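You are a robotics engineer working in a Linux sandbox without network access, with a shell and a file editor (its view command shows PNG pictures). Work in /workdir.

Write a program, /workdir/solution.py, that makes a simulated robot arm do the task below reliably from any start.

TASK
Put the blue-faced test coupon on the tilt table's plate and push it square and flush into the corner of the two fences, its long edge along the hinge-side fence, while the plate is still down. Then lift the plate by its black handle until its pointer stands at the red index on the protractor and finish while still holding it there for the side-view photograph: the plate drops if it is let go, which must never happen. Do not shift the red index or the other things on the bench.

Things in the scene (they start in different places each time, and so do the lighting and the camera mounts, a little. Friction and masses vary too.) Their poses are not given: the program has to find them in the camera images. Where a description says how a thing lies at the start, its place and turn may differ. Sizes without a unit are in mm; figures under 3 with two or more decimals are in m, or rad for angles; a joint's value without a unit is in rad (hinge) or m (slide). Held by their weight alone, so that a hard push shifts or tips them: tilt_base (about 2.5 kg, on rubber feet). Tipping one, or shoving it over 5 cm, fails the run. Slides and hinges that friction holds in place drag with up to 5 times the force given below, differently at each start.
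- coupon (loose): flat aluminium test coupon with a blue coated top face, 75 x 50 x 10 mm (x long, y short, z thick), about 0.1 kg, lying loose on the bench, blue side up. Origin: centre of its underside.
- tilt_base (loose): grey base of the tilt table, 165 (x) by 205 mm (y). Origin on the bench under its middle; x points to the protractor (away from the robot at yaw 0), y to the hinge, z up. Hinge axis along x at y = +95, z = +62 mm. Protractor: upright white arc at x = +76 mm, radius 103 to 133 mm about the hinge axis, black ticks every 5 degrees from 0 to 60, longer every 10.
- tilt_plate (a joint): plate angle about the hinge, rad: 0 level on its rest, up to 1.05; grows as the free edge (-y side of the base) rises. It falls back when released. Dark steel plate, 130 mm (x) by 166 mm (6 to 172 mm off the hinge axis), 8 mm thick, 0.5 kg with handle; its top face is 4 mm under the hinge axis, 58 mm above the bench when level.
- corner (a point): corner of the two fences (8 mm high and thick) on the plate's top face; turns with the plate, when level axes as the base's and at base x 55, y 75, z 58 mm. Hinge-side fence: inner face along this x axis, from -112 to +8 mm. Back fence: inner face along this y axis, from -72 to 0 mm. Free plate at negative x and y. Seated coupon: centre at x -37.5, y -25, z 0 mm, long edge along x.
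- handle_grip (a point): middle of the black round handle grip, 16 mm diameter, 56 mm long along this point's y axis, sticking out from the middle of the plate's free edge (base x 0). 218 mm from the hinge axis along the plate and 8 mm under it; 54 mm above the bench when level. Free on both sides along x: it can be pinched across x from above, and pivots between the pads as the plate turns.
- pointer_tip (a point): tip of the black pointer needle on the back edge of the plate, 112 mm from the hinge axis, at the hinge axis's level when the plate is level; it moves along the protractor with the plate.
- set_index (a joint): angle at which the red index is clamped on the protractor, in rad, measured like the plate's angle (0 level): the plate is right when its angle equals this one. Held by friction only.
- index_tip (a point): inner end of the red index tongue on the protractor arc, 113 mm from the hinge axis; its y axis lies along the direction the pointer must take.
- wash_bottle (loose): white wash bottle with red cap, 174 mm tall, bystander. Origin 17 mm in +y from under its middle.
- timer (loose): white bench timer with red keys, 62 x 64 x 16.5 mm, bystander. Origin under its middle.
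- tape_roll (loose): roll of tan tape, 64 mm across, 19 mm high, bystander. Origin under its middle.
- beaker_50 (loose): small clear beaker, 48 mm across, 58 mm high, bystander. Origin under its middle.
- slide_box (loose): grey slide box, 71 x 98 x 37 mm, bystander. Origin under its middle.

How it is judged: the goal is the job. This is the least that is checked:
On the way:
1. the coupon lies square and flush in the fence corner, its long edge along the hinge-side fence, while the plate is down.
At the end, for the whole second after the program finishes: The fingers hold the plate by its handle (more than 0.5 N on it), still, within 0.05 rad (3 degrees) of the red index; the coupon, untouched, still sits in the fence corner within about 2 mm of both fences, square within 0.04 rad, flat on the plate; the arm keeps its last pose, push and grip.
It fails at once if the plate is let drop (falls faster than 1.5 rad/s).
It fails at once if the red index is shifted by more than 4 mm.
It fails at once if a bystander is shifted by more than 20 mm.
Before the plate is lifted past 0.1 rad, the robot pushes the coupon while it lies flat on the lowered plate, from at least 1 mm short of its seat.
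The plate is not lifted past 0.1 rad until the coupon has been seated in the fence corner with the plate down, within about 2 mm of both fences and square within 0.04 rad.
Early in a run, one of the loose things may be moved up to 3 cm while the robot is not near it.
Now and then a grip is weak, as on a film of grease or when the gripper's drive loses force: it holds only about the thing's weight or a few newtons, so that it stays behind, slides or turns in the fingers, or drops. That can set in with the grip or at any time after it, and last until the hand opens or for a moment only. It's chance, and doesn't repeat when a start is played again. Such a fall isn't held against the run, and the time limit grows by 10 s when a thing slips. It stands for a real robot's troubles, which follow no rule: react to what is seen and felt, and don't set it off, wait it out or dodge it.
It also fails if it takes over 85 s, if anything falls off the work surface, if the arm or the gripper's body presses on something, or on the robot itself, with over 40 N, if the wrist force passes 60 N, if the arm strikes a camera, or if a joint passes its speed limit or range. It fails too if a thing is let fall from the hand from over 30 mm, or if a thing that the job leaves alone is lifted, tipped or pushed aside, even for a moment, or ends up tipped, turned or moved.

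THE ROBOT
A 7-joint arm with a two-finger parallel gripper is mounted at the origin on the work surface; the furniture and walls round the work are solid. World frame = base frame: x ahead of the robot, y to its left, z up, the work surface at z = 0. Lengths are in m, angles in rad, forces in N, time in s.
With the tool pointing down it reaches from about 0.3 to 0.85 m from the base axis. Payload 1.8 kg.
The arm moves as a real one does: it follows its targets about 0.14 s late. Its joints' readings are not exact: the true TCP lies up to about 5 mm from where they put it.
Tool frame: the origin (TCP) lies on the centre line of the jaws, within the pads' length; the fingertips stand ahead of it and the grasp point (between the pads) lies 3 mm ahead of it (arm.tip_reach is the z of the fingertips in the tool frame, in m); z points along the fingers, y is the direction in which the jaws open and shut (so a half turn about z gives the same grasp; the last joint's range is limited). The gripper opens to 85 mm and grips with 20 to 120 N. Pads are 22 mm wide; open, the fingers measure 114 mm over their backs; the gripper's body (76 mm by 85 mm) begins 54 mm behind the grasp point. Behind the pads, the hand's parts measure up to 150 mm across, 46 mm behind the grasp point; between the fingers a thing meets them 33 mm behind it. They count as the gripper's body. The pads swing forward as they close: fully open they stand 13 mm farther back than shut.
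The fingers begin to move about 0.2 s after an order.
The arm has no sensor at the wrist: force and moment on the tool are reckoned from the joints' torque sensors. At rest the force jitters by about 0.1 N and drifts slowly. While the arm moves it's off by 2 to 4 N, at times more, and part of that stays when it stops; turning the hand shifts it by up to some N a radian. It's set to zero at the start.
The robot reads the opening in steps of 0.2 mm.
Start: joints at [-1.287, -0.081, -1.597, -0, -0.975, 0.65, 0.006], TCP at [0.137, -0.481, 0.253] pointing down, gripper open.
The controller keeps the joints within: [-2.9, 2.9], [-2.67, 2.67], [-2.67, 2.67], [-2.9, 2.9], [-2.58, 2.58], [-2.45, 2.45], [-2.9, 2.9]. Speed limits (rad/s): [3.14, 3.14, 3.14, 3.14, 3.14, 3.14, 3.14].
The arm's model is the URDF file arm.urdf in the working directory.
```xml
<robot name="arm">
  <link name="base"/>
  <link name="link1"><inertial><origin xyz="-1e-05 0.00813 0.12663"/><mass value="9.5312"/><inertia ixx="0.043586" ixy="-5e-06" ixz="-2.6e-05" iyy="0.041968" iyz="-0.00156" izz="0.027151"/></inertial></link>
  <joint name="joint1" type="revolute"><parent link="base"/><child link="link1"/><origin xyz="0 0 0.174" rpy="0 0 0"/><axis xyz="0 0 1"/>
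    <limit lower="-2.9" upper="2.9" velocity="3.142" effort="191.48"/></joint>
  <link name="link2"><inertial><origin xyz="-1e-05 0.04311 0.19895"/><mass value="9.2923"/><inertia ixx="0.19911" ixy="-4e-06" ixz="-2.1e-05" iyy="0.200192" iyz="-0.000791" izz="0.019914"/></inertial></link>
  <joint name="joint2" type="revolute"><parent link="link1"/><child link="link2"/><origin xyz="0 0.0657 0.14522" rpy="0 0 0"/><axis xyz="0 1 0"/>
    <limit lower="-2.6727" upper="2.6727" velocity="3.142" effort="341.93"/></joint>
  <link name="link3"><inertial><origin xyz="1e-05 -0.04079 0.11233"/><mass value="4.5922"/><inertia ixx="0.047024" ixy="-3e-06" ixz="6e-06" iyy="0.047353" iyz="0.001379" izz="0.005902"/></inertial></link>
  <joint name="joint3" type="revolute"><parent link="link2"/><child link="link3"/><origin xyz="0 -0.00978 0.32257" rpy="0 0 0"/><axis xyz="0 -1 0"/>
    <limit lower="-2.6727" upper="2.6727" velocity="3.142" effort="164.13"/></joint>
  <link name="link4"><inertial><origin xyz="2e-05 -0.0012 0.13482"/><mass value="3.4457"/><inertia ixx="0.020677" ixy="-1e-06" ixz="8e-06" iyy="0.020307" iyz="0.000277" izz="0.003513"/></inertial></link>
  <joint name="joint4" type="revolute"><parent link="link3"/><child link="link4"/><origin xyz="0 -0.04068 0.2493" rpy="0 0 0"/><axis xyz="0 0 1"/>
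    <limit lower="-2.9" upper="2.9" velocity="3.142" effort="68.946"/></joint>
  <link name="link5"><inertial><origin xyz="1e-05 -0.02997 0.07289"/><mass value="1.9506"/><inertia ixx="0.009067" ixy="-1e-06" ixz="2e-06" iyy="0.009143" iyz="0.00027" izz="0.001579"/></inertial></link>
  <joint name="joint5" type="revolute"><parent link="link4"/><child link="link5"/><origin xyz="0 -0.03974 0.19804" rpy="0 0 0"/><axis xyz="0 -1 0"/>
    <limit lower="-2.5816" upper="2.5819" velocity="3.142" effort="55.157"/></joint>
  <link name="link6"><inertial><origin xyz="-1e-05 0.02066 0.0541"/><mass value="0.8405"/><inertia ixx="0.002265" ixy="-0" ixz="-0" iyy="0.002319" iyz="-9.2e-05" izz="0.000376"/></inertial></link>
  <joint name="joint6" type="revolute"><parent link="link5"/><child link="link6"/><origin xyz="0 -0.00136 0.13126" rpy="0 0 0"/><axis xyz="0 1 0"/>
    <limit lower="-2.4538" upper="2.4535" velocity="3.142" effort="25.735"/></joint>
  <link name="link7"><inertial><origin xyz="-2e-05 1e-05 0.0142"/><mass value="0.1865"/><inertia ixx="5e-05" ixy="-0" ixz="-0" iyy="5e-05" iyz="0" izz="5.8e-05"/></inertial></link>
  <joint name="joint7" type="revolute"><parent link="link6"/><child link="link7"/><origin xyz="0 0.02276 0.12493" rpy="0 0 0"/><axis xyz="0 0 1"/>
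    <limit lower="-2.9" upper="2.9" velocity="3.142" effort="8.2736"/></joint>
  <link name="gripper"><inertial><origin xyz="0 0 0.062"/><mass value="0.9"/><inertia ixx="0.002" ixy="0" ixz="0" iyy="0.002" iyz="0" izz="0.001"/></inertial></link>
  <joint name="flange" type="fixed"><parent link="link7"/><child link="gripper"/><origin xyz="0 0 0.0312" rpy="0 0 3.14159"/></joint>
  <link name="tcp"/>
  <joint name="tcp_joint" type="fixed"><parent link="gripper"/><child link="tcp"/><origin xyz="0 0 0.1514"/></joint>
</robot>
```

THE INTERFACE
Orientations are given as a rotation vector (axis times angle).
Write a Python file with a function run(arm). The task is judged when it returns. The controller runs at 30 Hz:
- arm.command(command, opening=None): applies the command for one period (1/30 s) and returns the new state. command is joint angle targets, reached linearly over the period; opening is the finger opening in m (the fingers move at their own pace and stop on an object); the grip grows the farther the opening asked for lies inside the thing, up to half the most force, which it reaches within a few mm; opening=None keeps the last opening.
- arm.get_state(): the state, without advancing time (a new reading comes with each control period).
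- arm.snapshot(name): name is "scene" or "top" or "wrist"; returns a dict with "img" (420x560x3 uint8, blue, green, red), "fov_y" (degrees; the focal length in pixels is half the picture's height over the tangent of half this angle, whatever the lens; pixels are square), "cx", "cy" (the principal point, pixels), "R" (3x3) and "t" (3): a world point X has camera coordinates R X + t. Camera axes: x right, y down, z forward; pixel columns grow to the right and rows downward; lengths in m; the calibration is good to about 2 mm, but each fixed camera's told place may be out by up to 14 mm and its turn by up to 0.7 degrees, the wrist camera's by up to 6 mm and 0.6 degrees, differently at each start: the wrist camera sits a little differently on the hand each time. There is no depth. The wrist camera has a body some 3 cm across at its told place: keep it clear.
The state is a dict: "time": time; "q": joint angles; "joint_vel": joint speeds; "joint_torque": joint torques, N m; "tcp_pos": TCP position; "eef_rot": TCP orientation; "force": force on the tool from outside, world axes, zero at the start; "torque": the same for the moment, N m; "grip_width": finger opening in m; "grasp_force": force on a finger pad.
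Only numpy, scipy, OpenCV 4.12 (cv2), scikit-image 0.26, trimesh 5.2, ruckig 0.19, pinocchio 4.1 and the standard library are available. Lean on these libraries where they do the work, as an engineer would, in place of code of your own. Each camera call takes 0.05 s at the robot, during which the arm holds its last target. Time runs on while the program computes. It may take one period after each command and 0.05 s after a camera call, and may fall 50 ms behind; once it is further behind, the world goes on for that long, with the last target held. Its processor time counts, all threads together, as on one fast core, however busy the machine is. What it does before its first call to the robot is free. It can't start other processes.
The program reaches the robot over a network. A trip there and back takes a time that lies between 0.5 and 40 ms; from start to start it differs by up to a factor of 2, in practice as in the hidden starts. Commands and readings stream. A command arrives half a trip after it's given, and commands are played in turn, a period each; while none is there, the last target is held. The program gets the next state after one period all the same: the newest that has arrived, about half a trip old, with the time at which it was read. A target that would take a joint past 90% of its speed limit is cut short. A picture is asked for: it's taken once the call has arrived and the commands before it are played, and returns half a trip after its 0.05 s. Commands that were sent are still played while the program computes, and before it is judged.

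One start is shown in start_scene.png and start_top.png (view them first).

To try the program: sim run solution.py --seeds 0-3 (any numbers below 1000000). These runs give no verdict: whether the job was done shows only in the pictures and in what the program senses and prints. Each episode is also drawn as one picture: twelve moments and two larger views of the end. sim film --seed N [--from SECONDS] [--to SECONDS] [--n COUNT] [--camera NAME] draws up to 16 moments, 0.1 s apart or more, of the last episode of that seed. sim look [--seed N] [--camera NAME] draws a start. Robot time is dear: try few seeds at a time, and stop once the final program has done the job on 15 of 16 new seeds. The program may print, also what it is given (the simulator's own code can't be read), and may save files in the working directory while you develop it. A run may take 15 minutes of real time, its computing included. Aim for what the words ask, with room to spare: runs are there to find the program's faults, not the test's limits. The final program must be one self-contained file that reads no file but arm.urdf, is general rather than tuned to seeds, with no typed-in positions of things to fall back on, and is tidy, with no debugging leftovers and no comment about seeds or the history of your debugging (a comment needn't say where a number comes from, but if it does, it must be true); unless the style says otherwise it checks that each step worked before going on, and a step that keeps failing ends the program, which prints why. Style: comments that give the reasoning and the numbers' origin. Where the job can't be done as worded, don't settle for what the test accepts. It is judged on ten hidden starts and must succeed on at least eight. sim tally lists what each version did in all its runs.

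View /workdir/start_scene.png

View /workdir/start_top.png

```bash
cd /workdir; ls -la; sim --help; cat arm.urdf | head -50; nproc; which python python3
```

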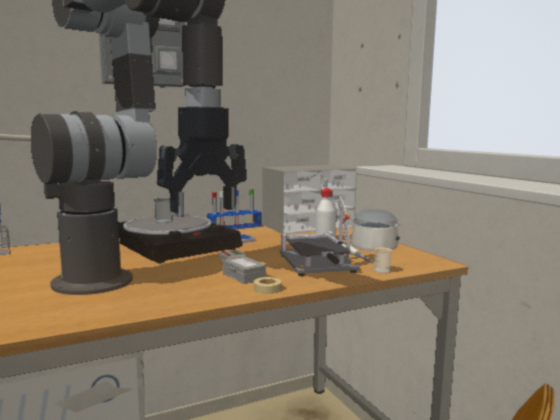

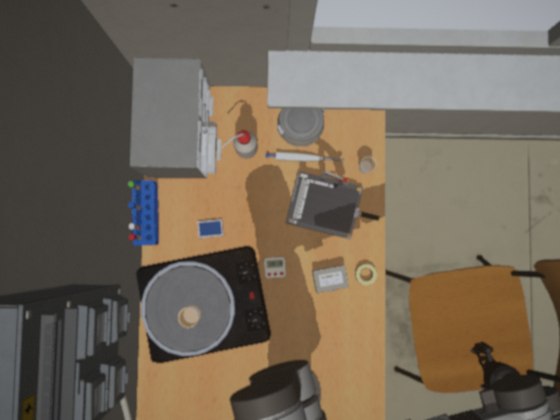

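```text
total 568
drwxr-xr-x  3 agent agent   4096 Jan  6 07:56 .
drwxr-xr-x 23 root  root    4096 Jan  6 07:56 ..
-rw-r--r--  1 agent agent   3495 Jan  1  1970 arm.urdf
drwxr-xr-x  2 agent agent   4096 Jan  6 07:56 pics
-rw-r--r--  1 agent agent 292423 Jan  1  1970 start_scene.png
-rw-r--r--  1 agent agent 266265 Jan  1  1970 start_top.png
usage: sim [-h] {run,look,film,tally} ...

positional arguments:
  {run,look,film,tally}

options:
  -h, --help            show this help message and exit
<robot name="arm">
  <link name="base"/>
  <link name="link1"><inertial><origin xyz="-1e-05 0.00813 0.12663"/><mass value="9.5312"/><inertia ixx="0.043586" ixy="-5e-06" ixz="-2.6e-05" iyy="0.041968" iyz="-0.00156" izz="0.027151"/></inertial></link>
  <joint name="joint1" type="revolute"><parent link="base"/><child link="link1"/><origin xyz="0 0 0.174" rpy="0 0 0"/><axis xyz="0 0 1"/>
    <limit lower="-2.9" upper="2.9" velocity="3.142" effort="191.48"/></joint>
  <link name="link2"><inertial><origin xyz="-1e-05 0.04311 0.19895"/><mass value="9.2923"/><inertia ixx="0.19911" ixy="-4e-06" ixz="-2.1e-05" iyy="0.200192" iyz="-0.000791" izz="0.019914"/></inertial></link>
  <joint name="joint2" type="revolute"><parent link="link1"/><child link="link2"/><origin xyz="0 0.0657 0.14522" rpy="0 0 0"/><axis xyz="0 1 0"/>
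    <limit lower="-2.6727" upper="2.6727" velocity="3.142" effort="341.93"/></joint>
  <link name="link3"><inertial><origin xyz="1e-05 -0.04079 0.11233"/><mass value="4.5922"/><inertia ixx="0.047024" ixy="-3e-06" ixz="6e-06" iyy="0.047353" iyz="0.001379" izz="0.005902"/></inertial></link>
  <joint name="joint3" type="revolute"><parent link="link2"/><child link="link3"/><origin xyz="0 -0.00978 0.32257" rpy="0 0 0"/><axis xyz="0 -1 0"/>
    <limit lower="-2.6727" upper="2.6727" velocity="3.142" effort="164.13"/></joint>
  <link name="link4"><inertial><origin xyz="2e-05 -0.0012 0.13482"/><mass value="3.4457"/><inertia ixx="0.020677" ixy="-1e-06" ixz="8e-06" iyy="0.020307" iyz="0.000277" izz="0.003513"/></inertial></link>
  <joint name="joint4" type="revolute"><parent link="link3"/><child link="link4"/><origin xyz="0 -0.04068 0.2493" rpy="0 0 0"/><axis xyz="0 0 1"/>
    <limit lower="-2.9" upper="2.9" velocity="3.142" effort="68.946"/></joint>
  <link name="link5"><inertial><origin xyz="1e-05 -0.02997 0.07289"/><mass value="1.9506"/><inertia ixx="0.009067" ixy="-1e-06" ixz="2e-06" iyy="0.009143" iyz="0.00027" izz="0.001579"/></inertial></link>
  <joint name="joint5" type="revolute"><parent link="link4"/><child link="link5"/><origin xyz="0 -0.03974 0.19804" rpy="0 0 0"/><axis xyz="0 -1 0"/>
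    <limit lower="-2.5816" upper="2.5819" velocity="3.142" effort="55.157"/></joint>
  <link name="link6"><inertial><origin xyz="-1e-05 0.02066 0.0541"/><mass value="0.8405"/><inertia ixx="0.002265" ixy="-0" ixz="-0" iyy="0.002319" iyz="-9.2e-05" izz="0.000376"/></inertial></link>
  <joint name="joint6" type="revolute"><parent link="link5"/><child link="link6"/><origin xyz="0 -0.00136 0.13126" rpy="0 0 0"/><axis xyz="0 1 0"/>
    <limit lower="-2.4538" upper="2.4535" velocity="3.142" effort="25.735"/></joint>
  <link name="link7"><inertial><origin xyz="-2e-05 1e-05 0.0142"/><mass value="0.1865"/><inertia ixx="5e-05" ixy="-0" ixz="-0" iyy="5e-05" iyz="0" izz="5.8e-05"/></inertial></link>
  <joint name="joint7" type="revolute"><parent link="link6"/><child link="link7"/><origin xyz="0 0.02276 0.12493" rpy="0 0 0"/><axis xyz="0 0 1"/>
    <limit lower="-2.9" upper="2.9" velocity="3.142" effort="8.2736"/></joint>
  <link name="gripper"><inertial><origin xyz="0 0 0.062"/><mass value="0.9"/><inertia ixx="0.002" ixy="0" ixz="0" iyy="0.002" iyz="0" izz="0.001"/></inertial></link>
  <joint name="flange" type="fixed"><parent link="link7"/><child link="gripper"/><origin xyz="0 0 0.0312" rpy="0 0 3.14159"/></joint>
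  <link name="tcp"/>
  <joint name="tcp_joint" type="fixed"><parent link="gripper"/><child link="tcp"/><origin xyz="0 0 0.1514"/></joint>
</robot>4
/bin/python
/bin/python3
```

```bash
cd /workdir; for c in run look film tally; do sim $c --help; done; for s in 1 2 3; do sim look --seed $s; done; sim look --seed 1 --camera wrist; ls pics
```

```text
usage: sim run [-h] [--seeds SEEDS] [--film] program

positional arguments:
  program

options:
  -h, --help     show this help message and exit
  --seeds SEEDS
  --film
usage: sim look [-h] [--seed SEED] [--camera CAMERA]

options:
  -h, --help       show this help message and exit
  --seed SEED
  --camera CAMERA
usage: sim film [-h] [--seed SEED] [--from START] [--to STOP] [--n N]
                [--camera CAMERA]

options:
  -h, --help       show this help message and exit
  --seed SEED
  --from START
  --to STOP
  --n N
  --camera CAMERA
usage: sim tally [-h] [program]

positional arguments:
  program

options:
  -h, --help  show this help message and exit
picture: /workdir/pics/look_1.png
picture: /workdir/pics/look_2.png
picture: /workdir/pics/look_3.png
picture: /workdir/pics/look_4.png
look_1.png
look_2.png
look_3.png
look_4.png
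```

View /workdir/pics/look_1.png

View /workdir/pics/look_2.png

View /workdir/pics/look_3.png

View /workdir/pics/look_4.png

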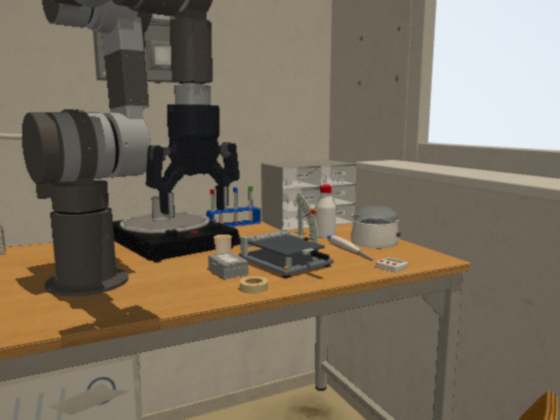

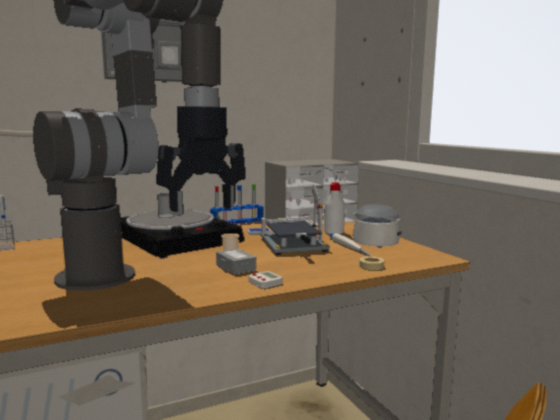

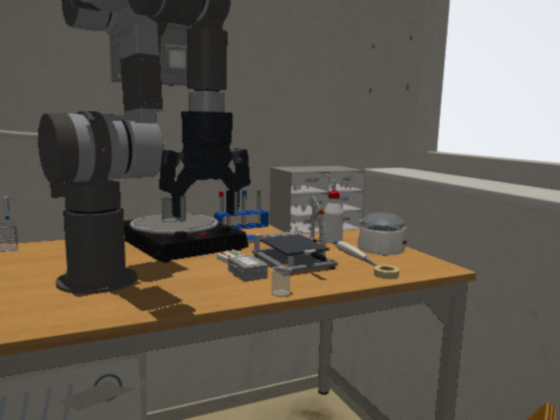

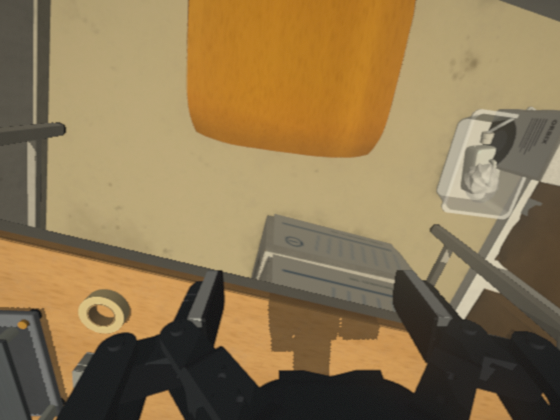

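```bash
cd /workdir; for s in 1 2 3 4 5 6 7 8 9 10 11 12; do sim look --seed $s --camera top; done; 
python -c "
import cv2,numpy as np
ims=[cv2.imread(f'pics/look_{i}.png')[60:380,110:430] for i in range(5,17)]
ims=[cv2.resize(i,None,fx=1.5,fy=1.5,interpolation=cv2.INTER_CUBIC) for i in ims]
cv2.imwrite('m.png',np.vstack([np.hstack(ims[i*4:i*4+4]) for i in range(3)]))"
mkdir -p dev; cat > dev/p0.py <<'E'
import numpy as np, pickle
def run(arm):
    s=arm.get_state(); print(s, arm.tip_reach, dir(arm))
    d={}
    for n in ['scene','top','wrist']:
        c=arm.snapshot(n); d[n]=c
        print(n,{k:v for k,v in c.items() if k!='img'}, -np.array(c['R']).T@c['t'])
    d['s']=s
    pickle.dump(d,open('dev/p0.pkl','wb'))
E
sim run dev/p0.py --seeds 1
```

View /workdir/m.png

```text
picture: /workdir/pics/look_5.png
picture: /workdir/pics/look_6.png
picture: /workdir/pics/look_7.png
picture: /workdir/pics/look_8.png
picture: /workdir/pics/look_9.png
picture: /workdir/pics/look_10.png
picture: /workdir/pics/look_11.png
picture: /workdir/pics/look_12.png
picture: /workdir/pics/look_13.png
picture: /workdir/pics/look_14.png
picture: /workdir/pics/look_15.png
picture: /workdir/pics/look_16.png
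seed 1: ran (1.48 s)
  peaks (forces smoothed over 0.04 s; joint_speed as a share of its limit): {'wrist_N': 0.12, 'joint_speed': 0.0}
  printed:
    {'time': 0.0, 'q': array([-1.28685390e+00, -7.55602729e-02, -1.59726564e+00,  1.32545102e-03,
           -9.77445709e-01,  6.50474955e-01,  6.19686299e-03]), 'joint_vel': array([-0.00122023, -0.0001525 ,  0.00315501,  0.00273145,  0.00025737,
            0.00262295,  0.00053188]), 'joint_torque': array([-3.55728435e-02, -3.40900321e+01,  4.69365446e+01, -1.69907929e+00,
            2.27646752e+00,  3.02691387e-02,  4.17079560e-02]), 'tcp_pos': array([ 0.13723959, -0.47937445,  0.25018576]), 'eef_rot': array([-2.50294035,  1.88892144,  0.0088603 ]), 'force': array([0., 0., 0.]), 'torque': array([ 0.00554945, -0.01269688,  0.0037565 ]), 'grasp_force': 0.0, 'grip_width': 0.085376} 0.022 ['IKError', '__class__', '__delattr__', '__dict__', '__dir__', '__doc__', '__eq__', '__format__', '__ge__', '__getattribute__', '__getstate__', '__gt__', '__hash__', '__init__', '__init_subclass__', '__le__', '__lt__', '__module__', '__ne__', '__new__', '__reduce__', '__reduce_ex__', '__repr__', '__setattr__', '__sizeof__', '__str__', '__subclasshook__', '__weakref__', 'command', 'get_state', 'snapshot', 'tip_reach']
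    scene {'fov_y': 47.349536121413706, 'cx': 280.34577195960475, 'cy': 216.61702146116593, 'R': array([[ 0.89964602, -0.43661141, -0.00274278],
           [-0.08694342, -0.17298545, -0.98107944],
           [ 0.42787602,  0.88286268, -0.19358616]]), 't': array([-0.46224272,  0.1565227 ,  1.13799768])} [-0.05745848 -1.17943997  0.37259398]
    top {'fov_y': 42.79543054092296, 'cx': 279.70964946763314, 'cy': 212.9974911217099, 'R': array([[-1.90281797e-02, -9.99818700e-01, -7.04027321e-04],
           [-9.99417726e-01,  1.90404858e-02, -2.83137709e-02],
           [ 2.83220427e-02,  1.64857861e-04, -9.99598837e-01]]), 't': array([0.06128956, 0.48972765, 1.6110053 ])} [0.44498176 0.0516882  1.62426821]
    wrist {'fov_y': 70.56353463823797, 'cx': 277.96825141368225, 'cy': 205.42181860880189, 'R': array([[-9.61973043e-01, -2.73143523e-01, -6.93042066e-04],
           [-2.57611474e-01,  9.06422082e-01,  3.34716802e-01],
           [-9.07975379e-02,  3.22167076e-01, -9.42318514e-01]]), 't': array([0.02163804, 0.42611644, 0.54381207])} [ 0.1799645  -0.55552941  0.36983084]
1 run
```

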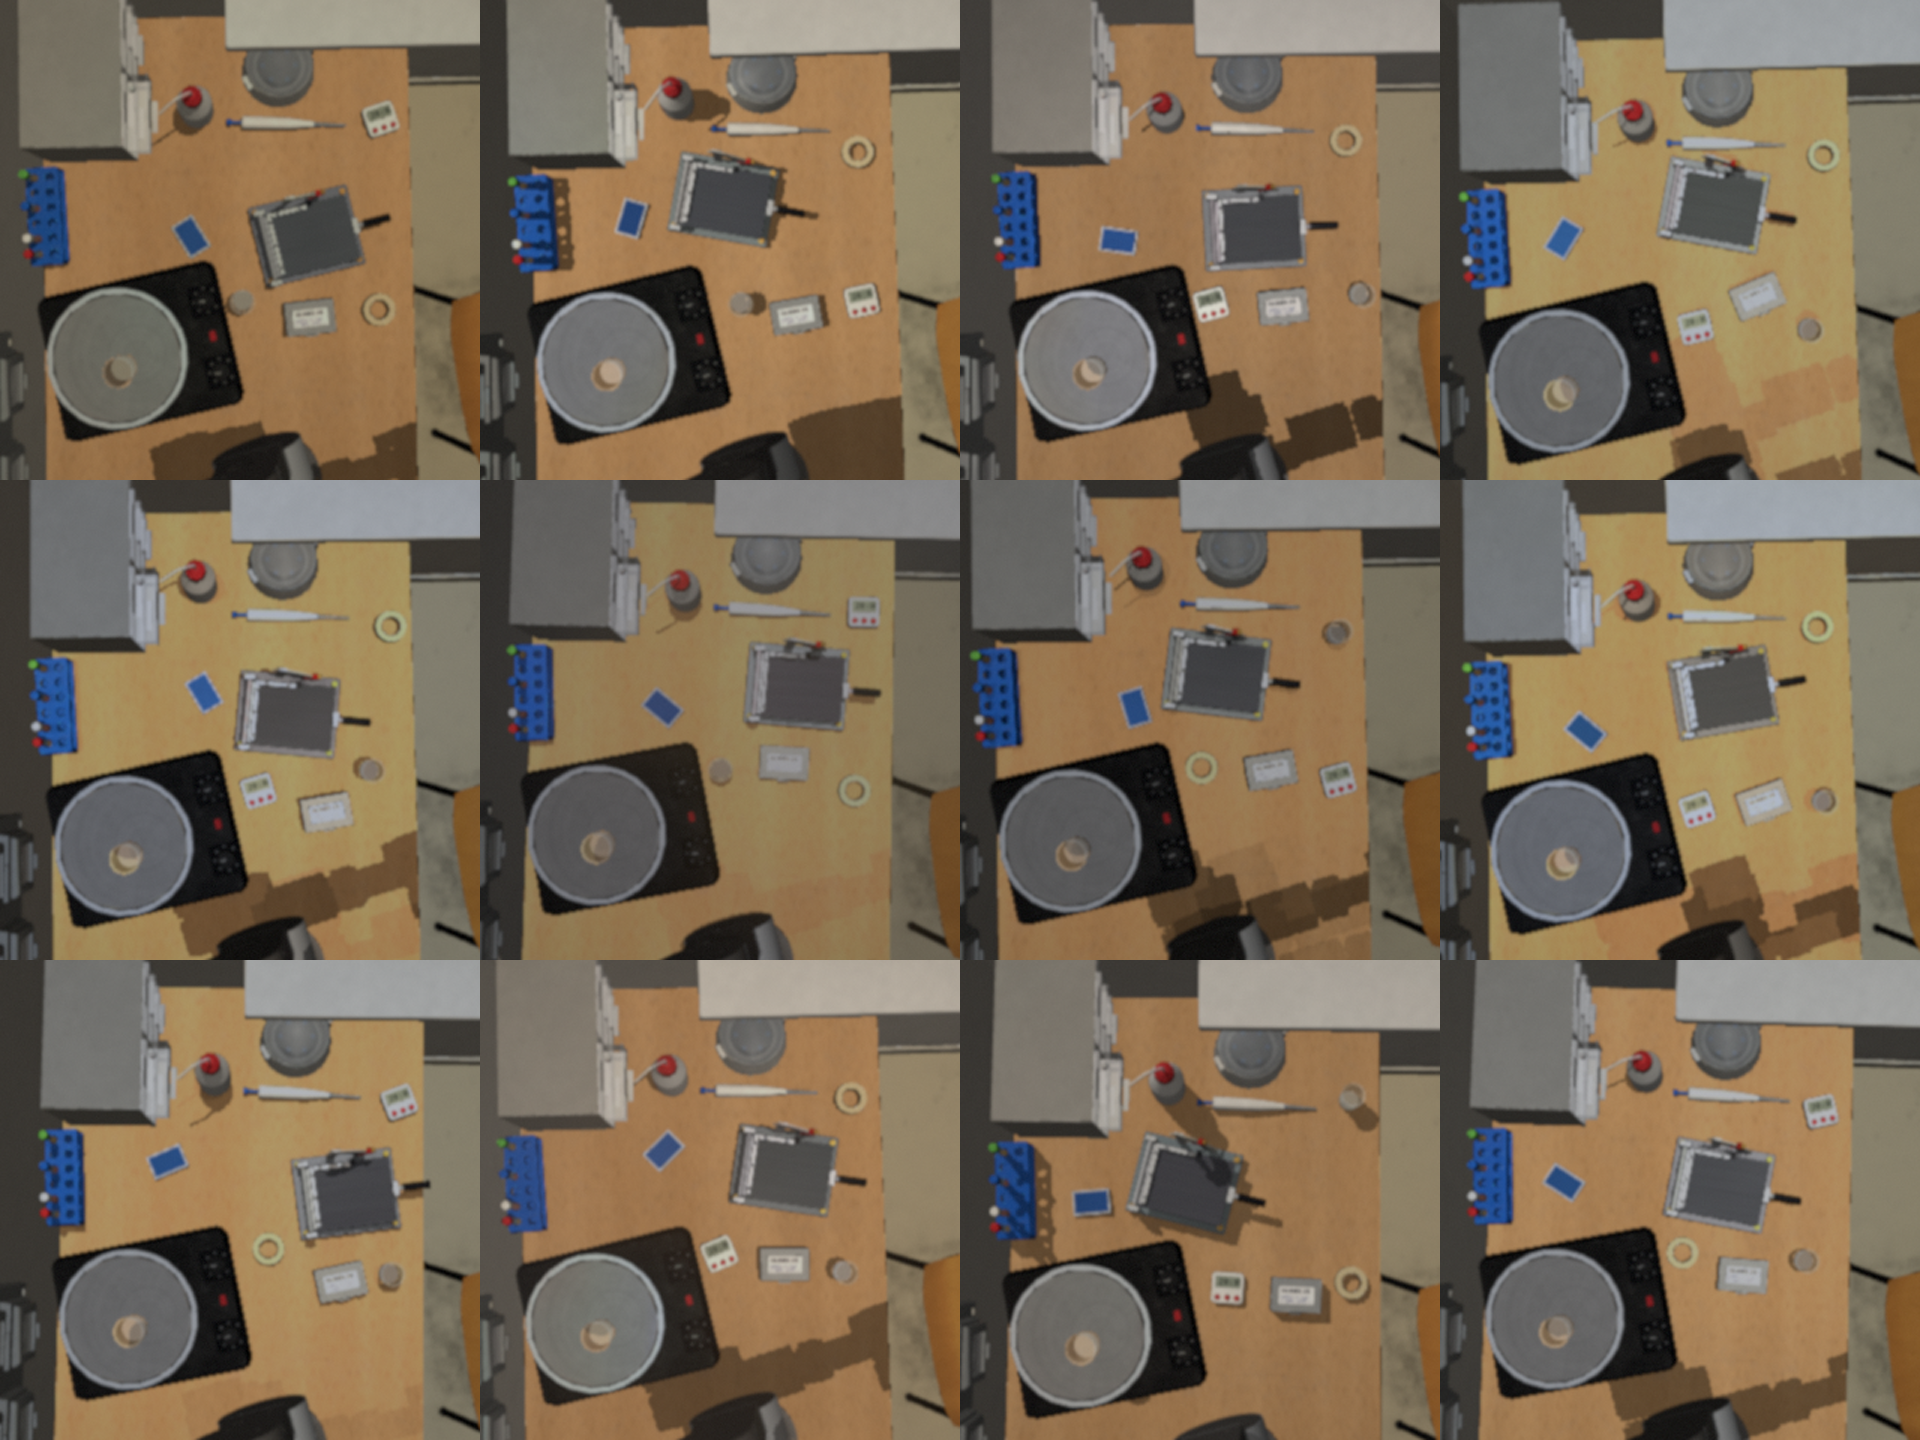

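```bash
cd /workdir; cat > dev/base.py <<'E'
import numpy as np, cv2, pickle, time
import pinocchio as pin
from scipy.spatial.transform import Rotation as Rot
DT=1/30
cv2.setNumThreads(1)
def rz(a): return Rot.from_rotvec([0,0,a]).as_matrix()
def rx(a): return Rot.from_rotvec([a,0,0]).as_matrix()
def ry(a): return Rot.from_rotvec([0,a,0]).as_matrix()
def hand(yaw,lean=0.): return rz(yaw)@ry(-lean)@np.diag([1.,-1,-1])
class Robot:
    def __init__(s,arm):
        s.arm=arm; s.m=pin.buildModelFromUrdf('arm.urdf'); s.d=s.m.createData(); s.f=s.m.getFrameId('tcp')
        s.s=arm.get_state(); s.q=np.array(s.s['q']); s.rest=s.q.copy(); s.log=[]
    def fk(s,q):
        pin.framesForwardKinematics(s.m,s.d,q); M=s.d.oMf[s.f]; return M.translation.copy(),M.rotation.copy()
    def ik(s,p,R,q):
        q=q.copy()
        for i in range(60):
            p0,R0=s.fk(q); e=np.r_[p-p0,pin.log3(R@R0.T)]
            J=pin.computeFrameJacobian(s.m,s.d,q,s.f,pin.LOCAL_WORLD_ALIGNED)
            Ji=J.T@np.linalg.inv(J@J.T+1e-6*np.eye(6))
            z=np.zeros(7); z[5]=s.rest[5]-q[5]
            dq=Ji@e+(z-Ji@(J@z))
            q+=dq*min(1,.3/max(np.abs(dq).max(),1e-9))
            if np.abs(dq).max()<1e-5: break
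        return q
    def step(s,q,o=None):
        s.q=q; s.s=s.arm.command(q,o); s.log.append((q,s.s))
    def wait(s,t,o=None):
        for i in range(round(t/DT)): s.step(s.q,o)
    def go(s,p,R,o=None):
        q=s.q.copy(); az=np.arctan2(p[1],p[0]); q[0]=az; q[6]=(az-np.arctan2(R[1,0],R[0,0])+np.pi)%(2*np.pi)-np.pi
        q=s.ik(p,R,q); q0=s.q; T=max(.6,np.abs(q-q0).max()/1.0); n=int(T/DT)
        for i in range(1,n+1):
            u=i/n; s.step(q0+(q-q0)*u**3*(10-15*u+6*u*u),o)
def K(c): 
    f=210/np.tan(np.radians(c['fov_y'])/2); return np.array([[f,0,c['cx']],[0,f,c['cy']],[0,0,1]])
def rectify(c,z,x0,y0,nx,ny,res):
    A=np.array([[res,0,x0],[0,res,y0],[0,0,z]])
    H=K(c)@(np.array(c['R'])@A+np.outer(c['t'],[0,0,1]))
    return cv2.warpPerspective(c['img'],H,(nx,ny),flags=cv2.INTER_LINEAR|cv2.WARP_INVERSE_MAP)
def coarse_table(c):
    res=.004; x0,y0=.15,-.55
    im=rectify(c,.04,x0,y0,200,275,res); hsv=cv2.cvtColor(im,cv2.COLOR_BGR2HSV)
    bench=((hsv[...,0]>5)&(hsv[...,0]<35)&(hsv[...,1]>75)).astype(np.float32)
    g=np.arange(-44,45)*res; X,Y=np.meshgrid(g,g); best=(-9,)
    for a in np.arange(-np.pi,np.pi,.07):
        u=np.cos(a)*X+np.sin(a)*Y; v=-np.sin(a)*X+np.cos(a)*Y
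        ins=(abs(u)<.08)&(abs(v)<.1); h=(abs(u)<.008)&(v<-.1)&(v>-.15)
        ring=(abs(u)<.105)&(abs(v)<.125)&~((abs(u)<.087)&(abs(v)<.107))&~h
        T=(ring/ring.sum()-ins/ins.sum()-.2*h/h.sum()).astype(np.float32)
        r=cv2.matchTemplate(bench,T,cv2.TM_CCORR); _,m,_,l=cv2.minMaxLoc(r)
        if m>best[0]: best=(m,x0+(l[0]+44)*res,y0+(l[1]+44)*res,a)
    return best
def coarse_coupon(c):
    res=.002; x0,y0=.15,-.55
    im=rectify(c,.01,x0,y0,400,550,res); hsv=cv2.cvtColor(im,cv2.COLOR_BGR2HSV)
    m=((hsv[...,0]>95)&(hsv[...,0]<130)&(hsv[...,1]>90)).astype(np.uint8)
    best=(9,)
    for k in cv2.findContours(m,cv2.RETR_EXTERNAL,cv2.CHAIN_APPROX_NONE)[0]:
        (u,v),(w,h),a=cv2.minAreaRect(k)
        if w<h: w,h,a=h,w,a+90
        e=abs(w*res-.068)+abs(h*res-.043)
        if e<best[0]: best=(e,x0+u*res,y0+v*res,np.radians(a),w*res,h*res)
    return best
E
cat dev/base.py > dev/p1.py; cat >> dev/p1.py <<'E'
def run(arm):
    r=Robot(arm); top=arm.snapshot('top'); t=time.process_time()
    T=coarse_table(top); C=coarse_coupon(top); print(T,C,time.process_time()-t)
    o=np.array([T[1],T[2],0]); a=T[3]; B=rz(a); views=[]
    def shot(p,R,op=None):
        r.go(p,R,op); r.wait(.5); c=arm.snapshot('wrist'); r.wait(.04); c['s']=r.s; views.append(c)
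        p,R=r.fk(r.s['q']); Rc=np.array(c['R']); print(np.round(r.q,2),np.round(R.T@(-Rc.T@c['t']-p),4),np.round(Rot.from_matrix(R.T@Rc.T).as_rotvec(),3),np.round(r.s['force'],1),np.round(r.s['tcp_pos']-r.fk(r.q)[0],4))
    shot(o+B@[0,-.03,.25],hand(a-np.pi/2))
    shot(o+B@[-.07,-.03,.2],ry(0)@rz(a)@ry(-.35)@hand(-np.pi/2))
    shot(o+B@[-.07,0,.2],hand(a,.6))
    shot(o+B@[-.06,0,.22],hand(a,0))
    shot(o+B@[0,-.03,.22],hand(a+np.pi/2))
    shot(o+B@[0,.02,.14],hand(a+np.pi/2),0)
    shot(o+B@[0,-.123,.14],hand(a+np.pi/2),.05)
    shot(o+B@[0,-.03,.22],hand(a+np.pi/2))
    shot(np.array([C[1]-.03,C[2],.22]),hand(0),.065)
    pickle.dump(dict(top=top,T=T,C=C,views=views,log=r.log),open('dev/d_%d.pkl'%int(T[1]*1e3+T[3]*1e4+1e4),'wb'))
E
sim run dev/p1.py --seeds 7; ls dev
```

```text
seed 7: ran (16.82 s, 0.17 s of it while the program computed)
  peaks (forces smoothed over 0.04 s; joint_speed as a share of its limit): {'wrist_N': 2.6, 'joint_speed': 0.59}
  printed:
    (0.8688861131668091, 0.582, 0.018000000000000016, np.float64(-0.1315926535898)) (0.008704147338867187, 0.5182293395996094, 0.17956890869140618, np.float64(0.29145674917243536), 0.0634081039428711, 0.03888774871826172) 0.1828844059999999
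    [-0.01  0.16 -1.35 -0.   -0.97  0.65  1.69] [ 0.0841 -0.0202 -0.1201] [-0.263 -0.261  1.557] [-0.2 -0.  -1.2] [-0.0002 -0.0002 -0.0007]
    [ 0.05 -0.49 -2.16 -0.07 -0.48  0.65  1.77] [ 0.084  -0.0206 -0.1206] [-0.262 -0.262  1.556] [-1.4 -1.8 -0.2] [0.0003 0.     0.001 ]
    [ 0.17 -0.76 -2.46 -0.22 -0.23  0.65  0.4 ] [ 0.0839 -0.0203 -0.1202] [-0.262 -0.261  1.556] [-4.1  1.7 -1.1] [ 0.0001 -0.      0.0001]
    [ 0.06 -0.01 -1.6  -0.   -0.9   0.65  0.19] [ 0.084  -0.0206 -0.12  ] [-0.262 -0.261  1.556] [-2.6  1.3  0.8] [0.0004 0.     0.    ]
    [-0.01  0.16 -1.42 -0.   -0.91  0.65 -1.45] [ 0.084  -0.0204 -0.1202] [-0.262 -0.261  1.556] [-5.7 -0.6 -0.7] [-0.0001 -0.     -0.0003]
    [ 0.07  0.21 -1.55  0.   -0.73  0.65 -1.37] [ 0.0838 -0.0202 -0.1205] [-0.262 -0.261  1.556] [-5.4 -0.9 -0.4] [0.0001 0.0001 0.0005]
    [-0.18  0.18 -1.59  0.   -0.73  0.65 -1.62] [ 0.0843 -0.0204 -0.1201] [-0.262 -0.261  1.556] [-3.9 -2.9 -0.4] [ 0.0002  0.001  -0.    ]
    [-0.01  0.16 -1.42 -0.   -0.91  0.65 -1.45] [ 0.0837 -0.0204 -0.12  ] [-0.262 -0.262  1.557] [-4.6  0.1  0.8] [-0.0002 -0.0006 -0.    ]
    [ 0.36 -0.02 -1.61  0.   -0.9   0.65  0.36] [ 0.084  -0.0203 -0.1201] [-0.262 -0.261  1.556] [-2.9  0.6  0. ] [ 0.0001 -0.0003  0.0001]
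seed 7 drawn, picture: /workdir/pics/film_2_7.png
1 run
base.py
d_9266.pkl
p0.pkl
p0.py
p1.py
```

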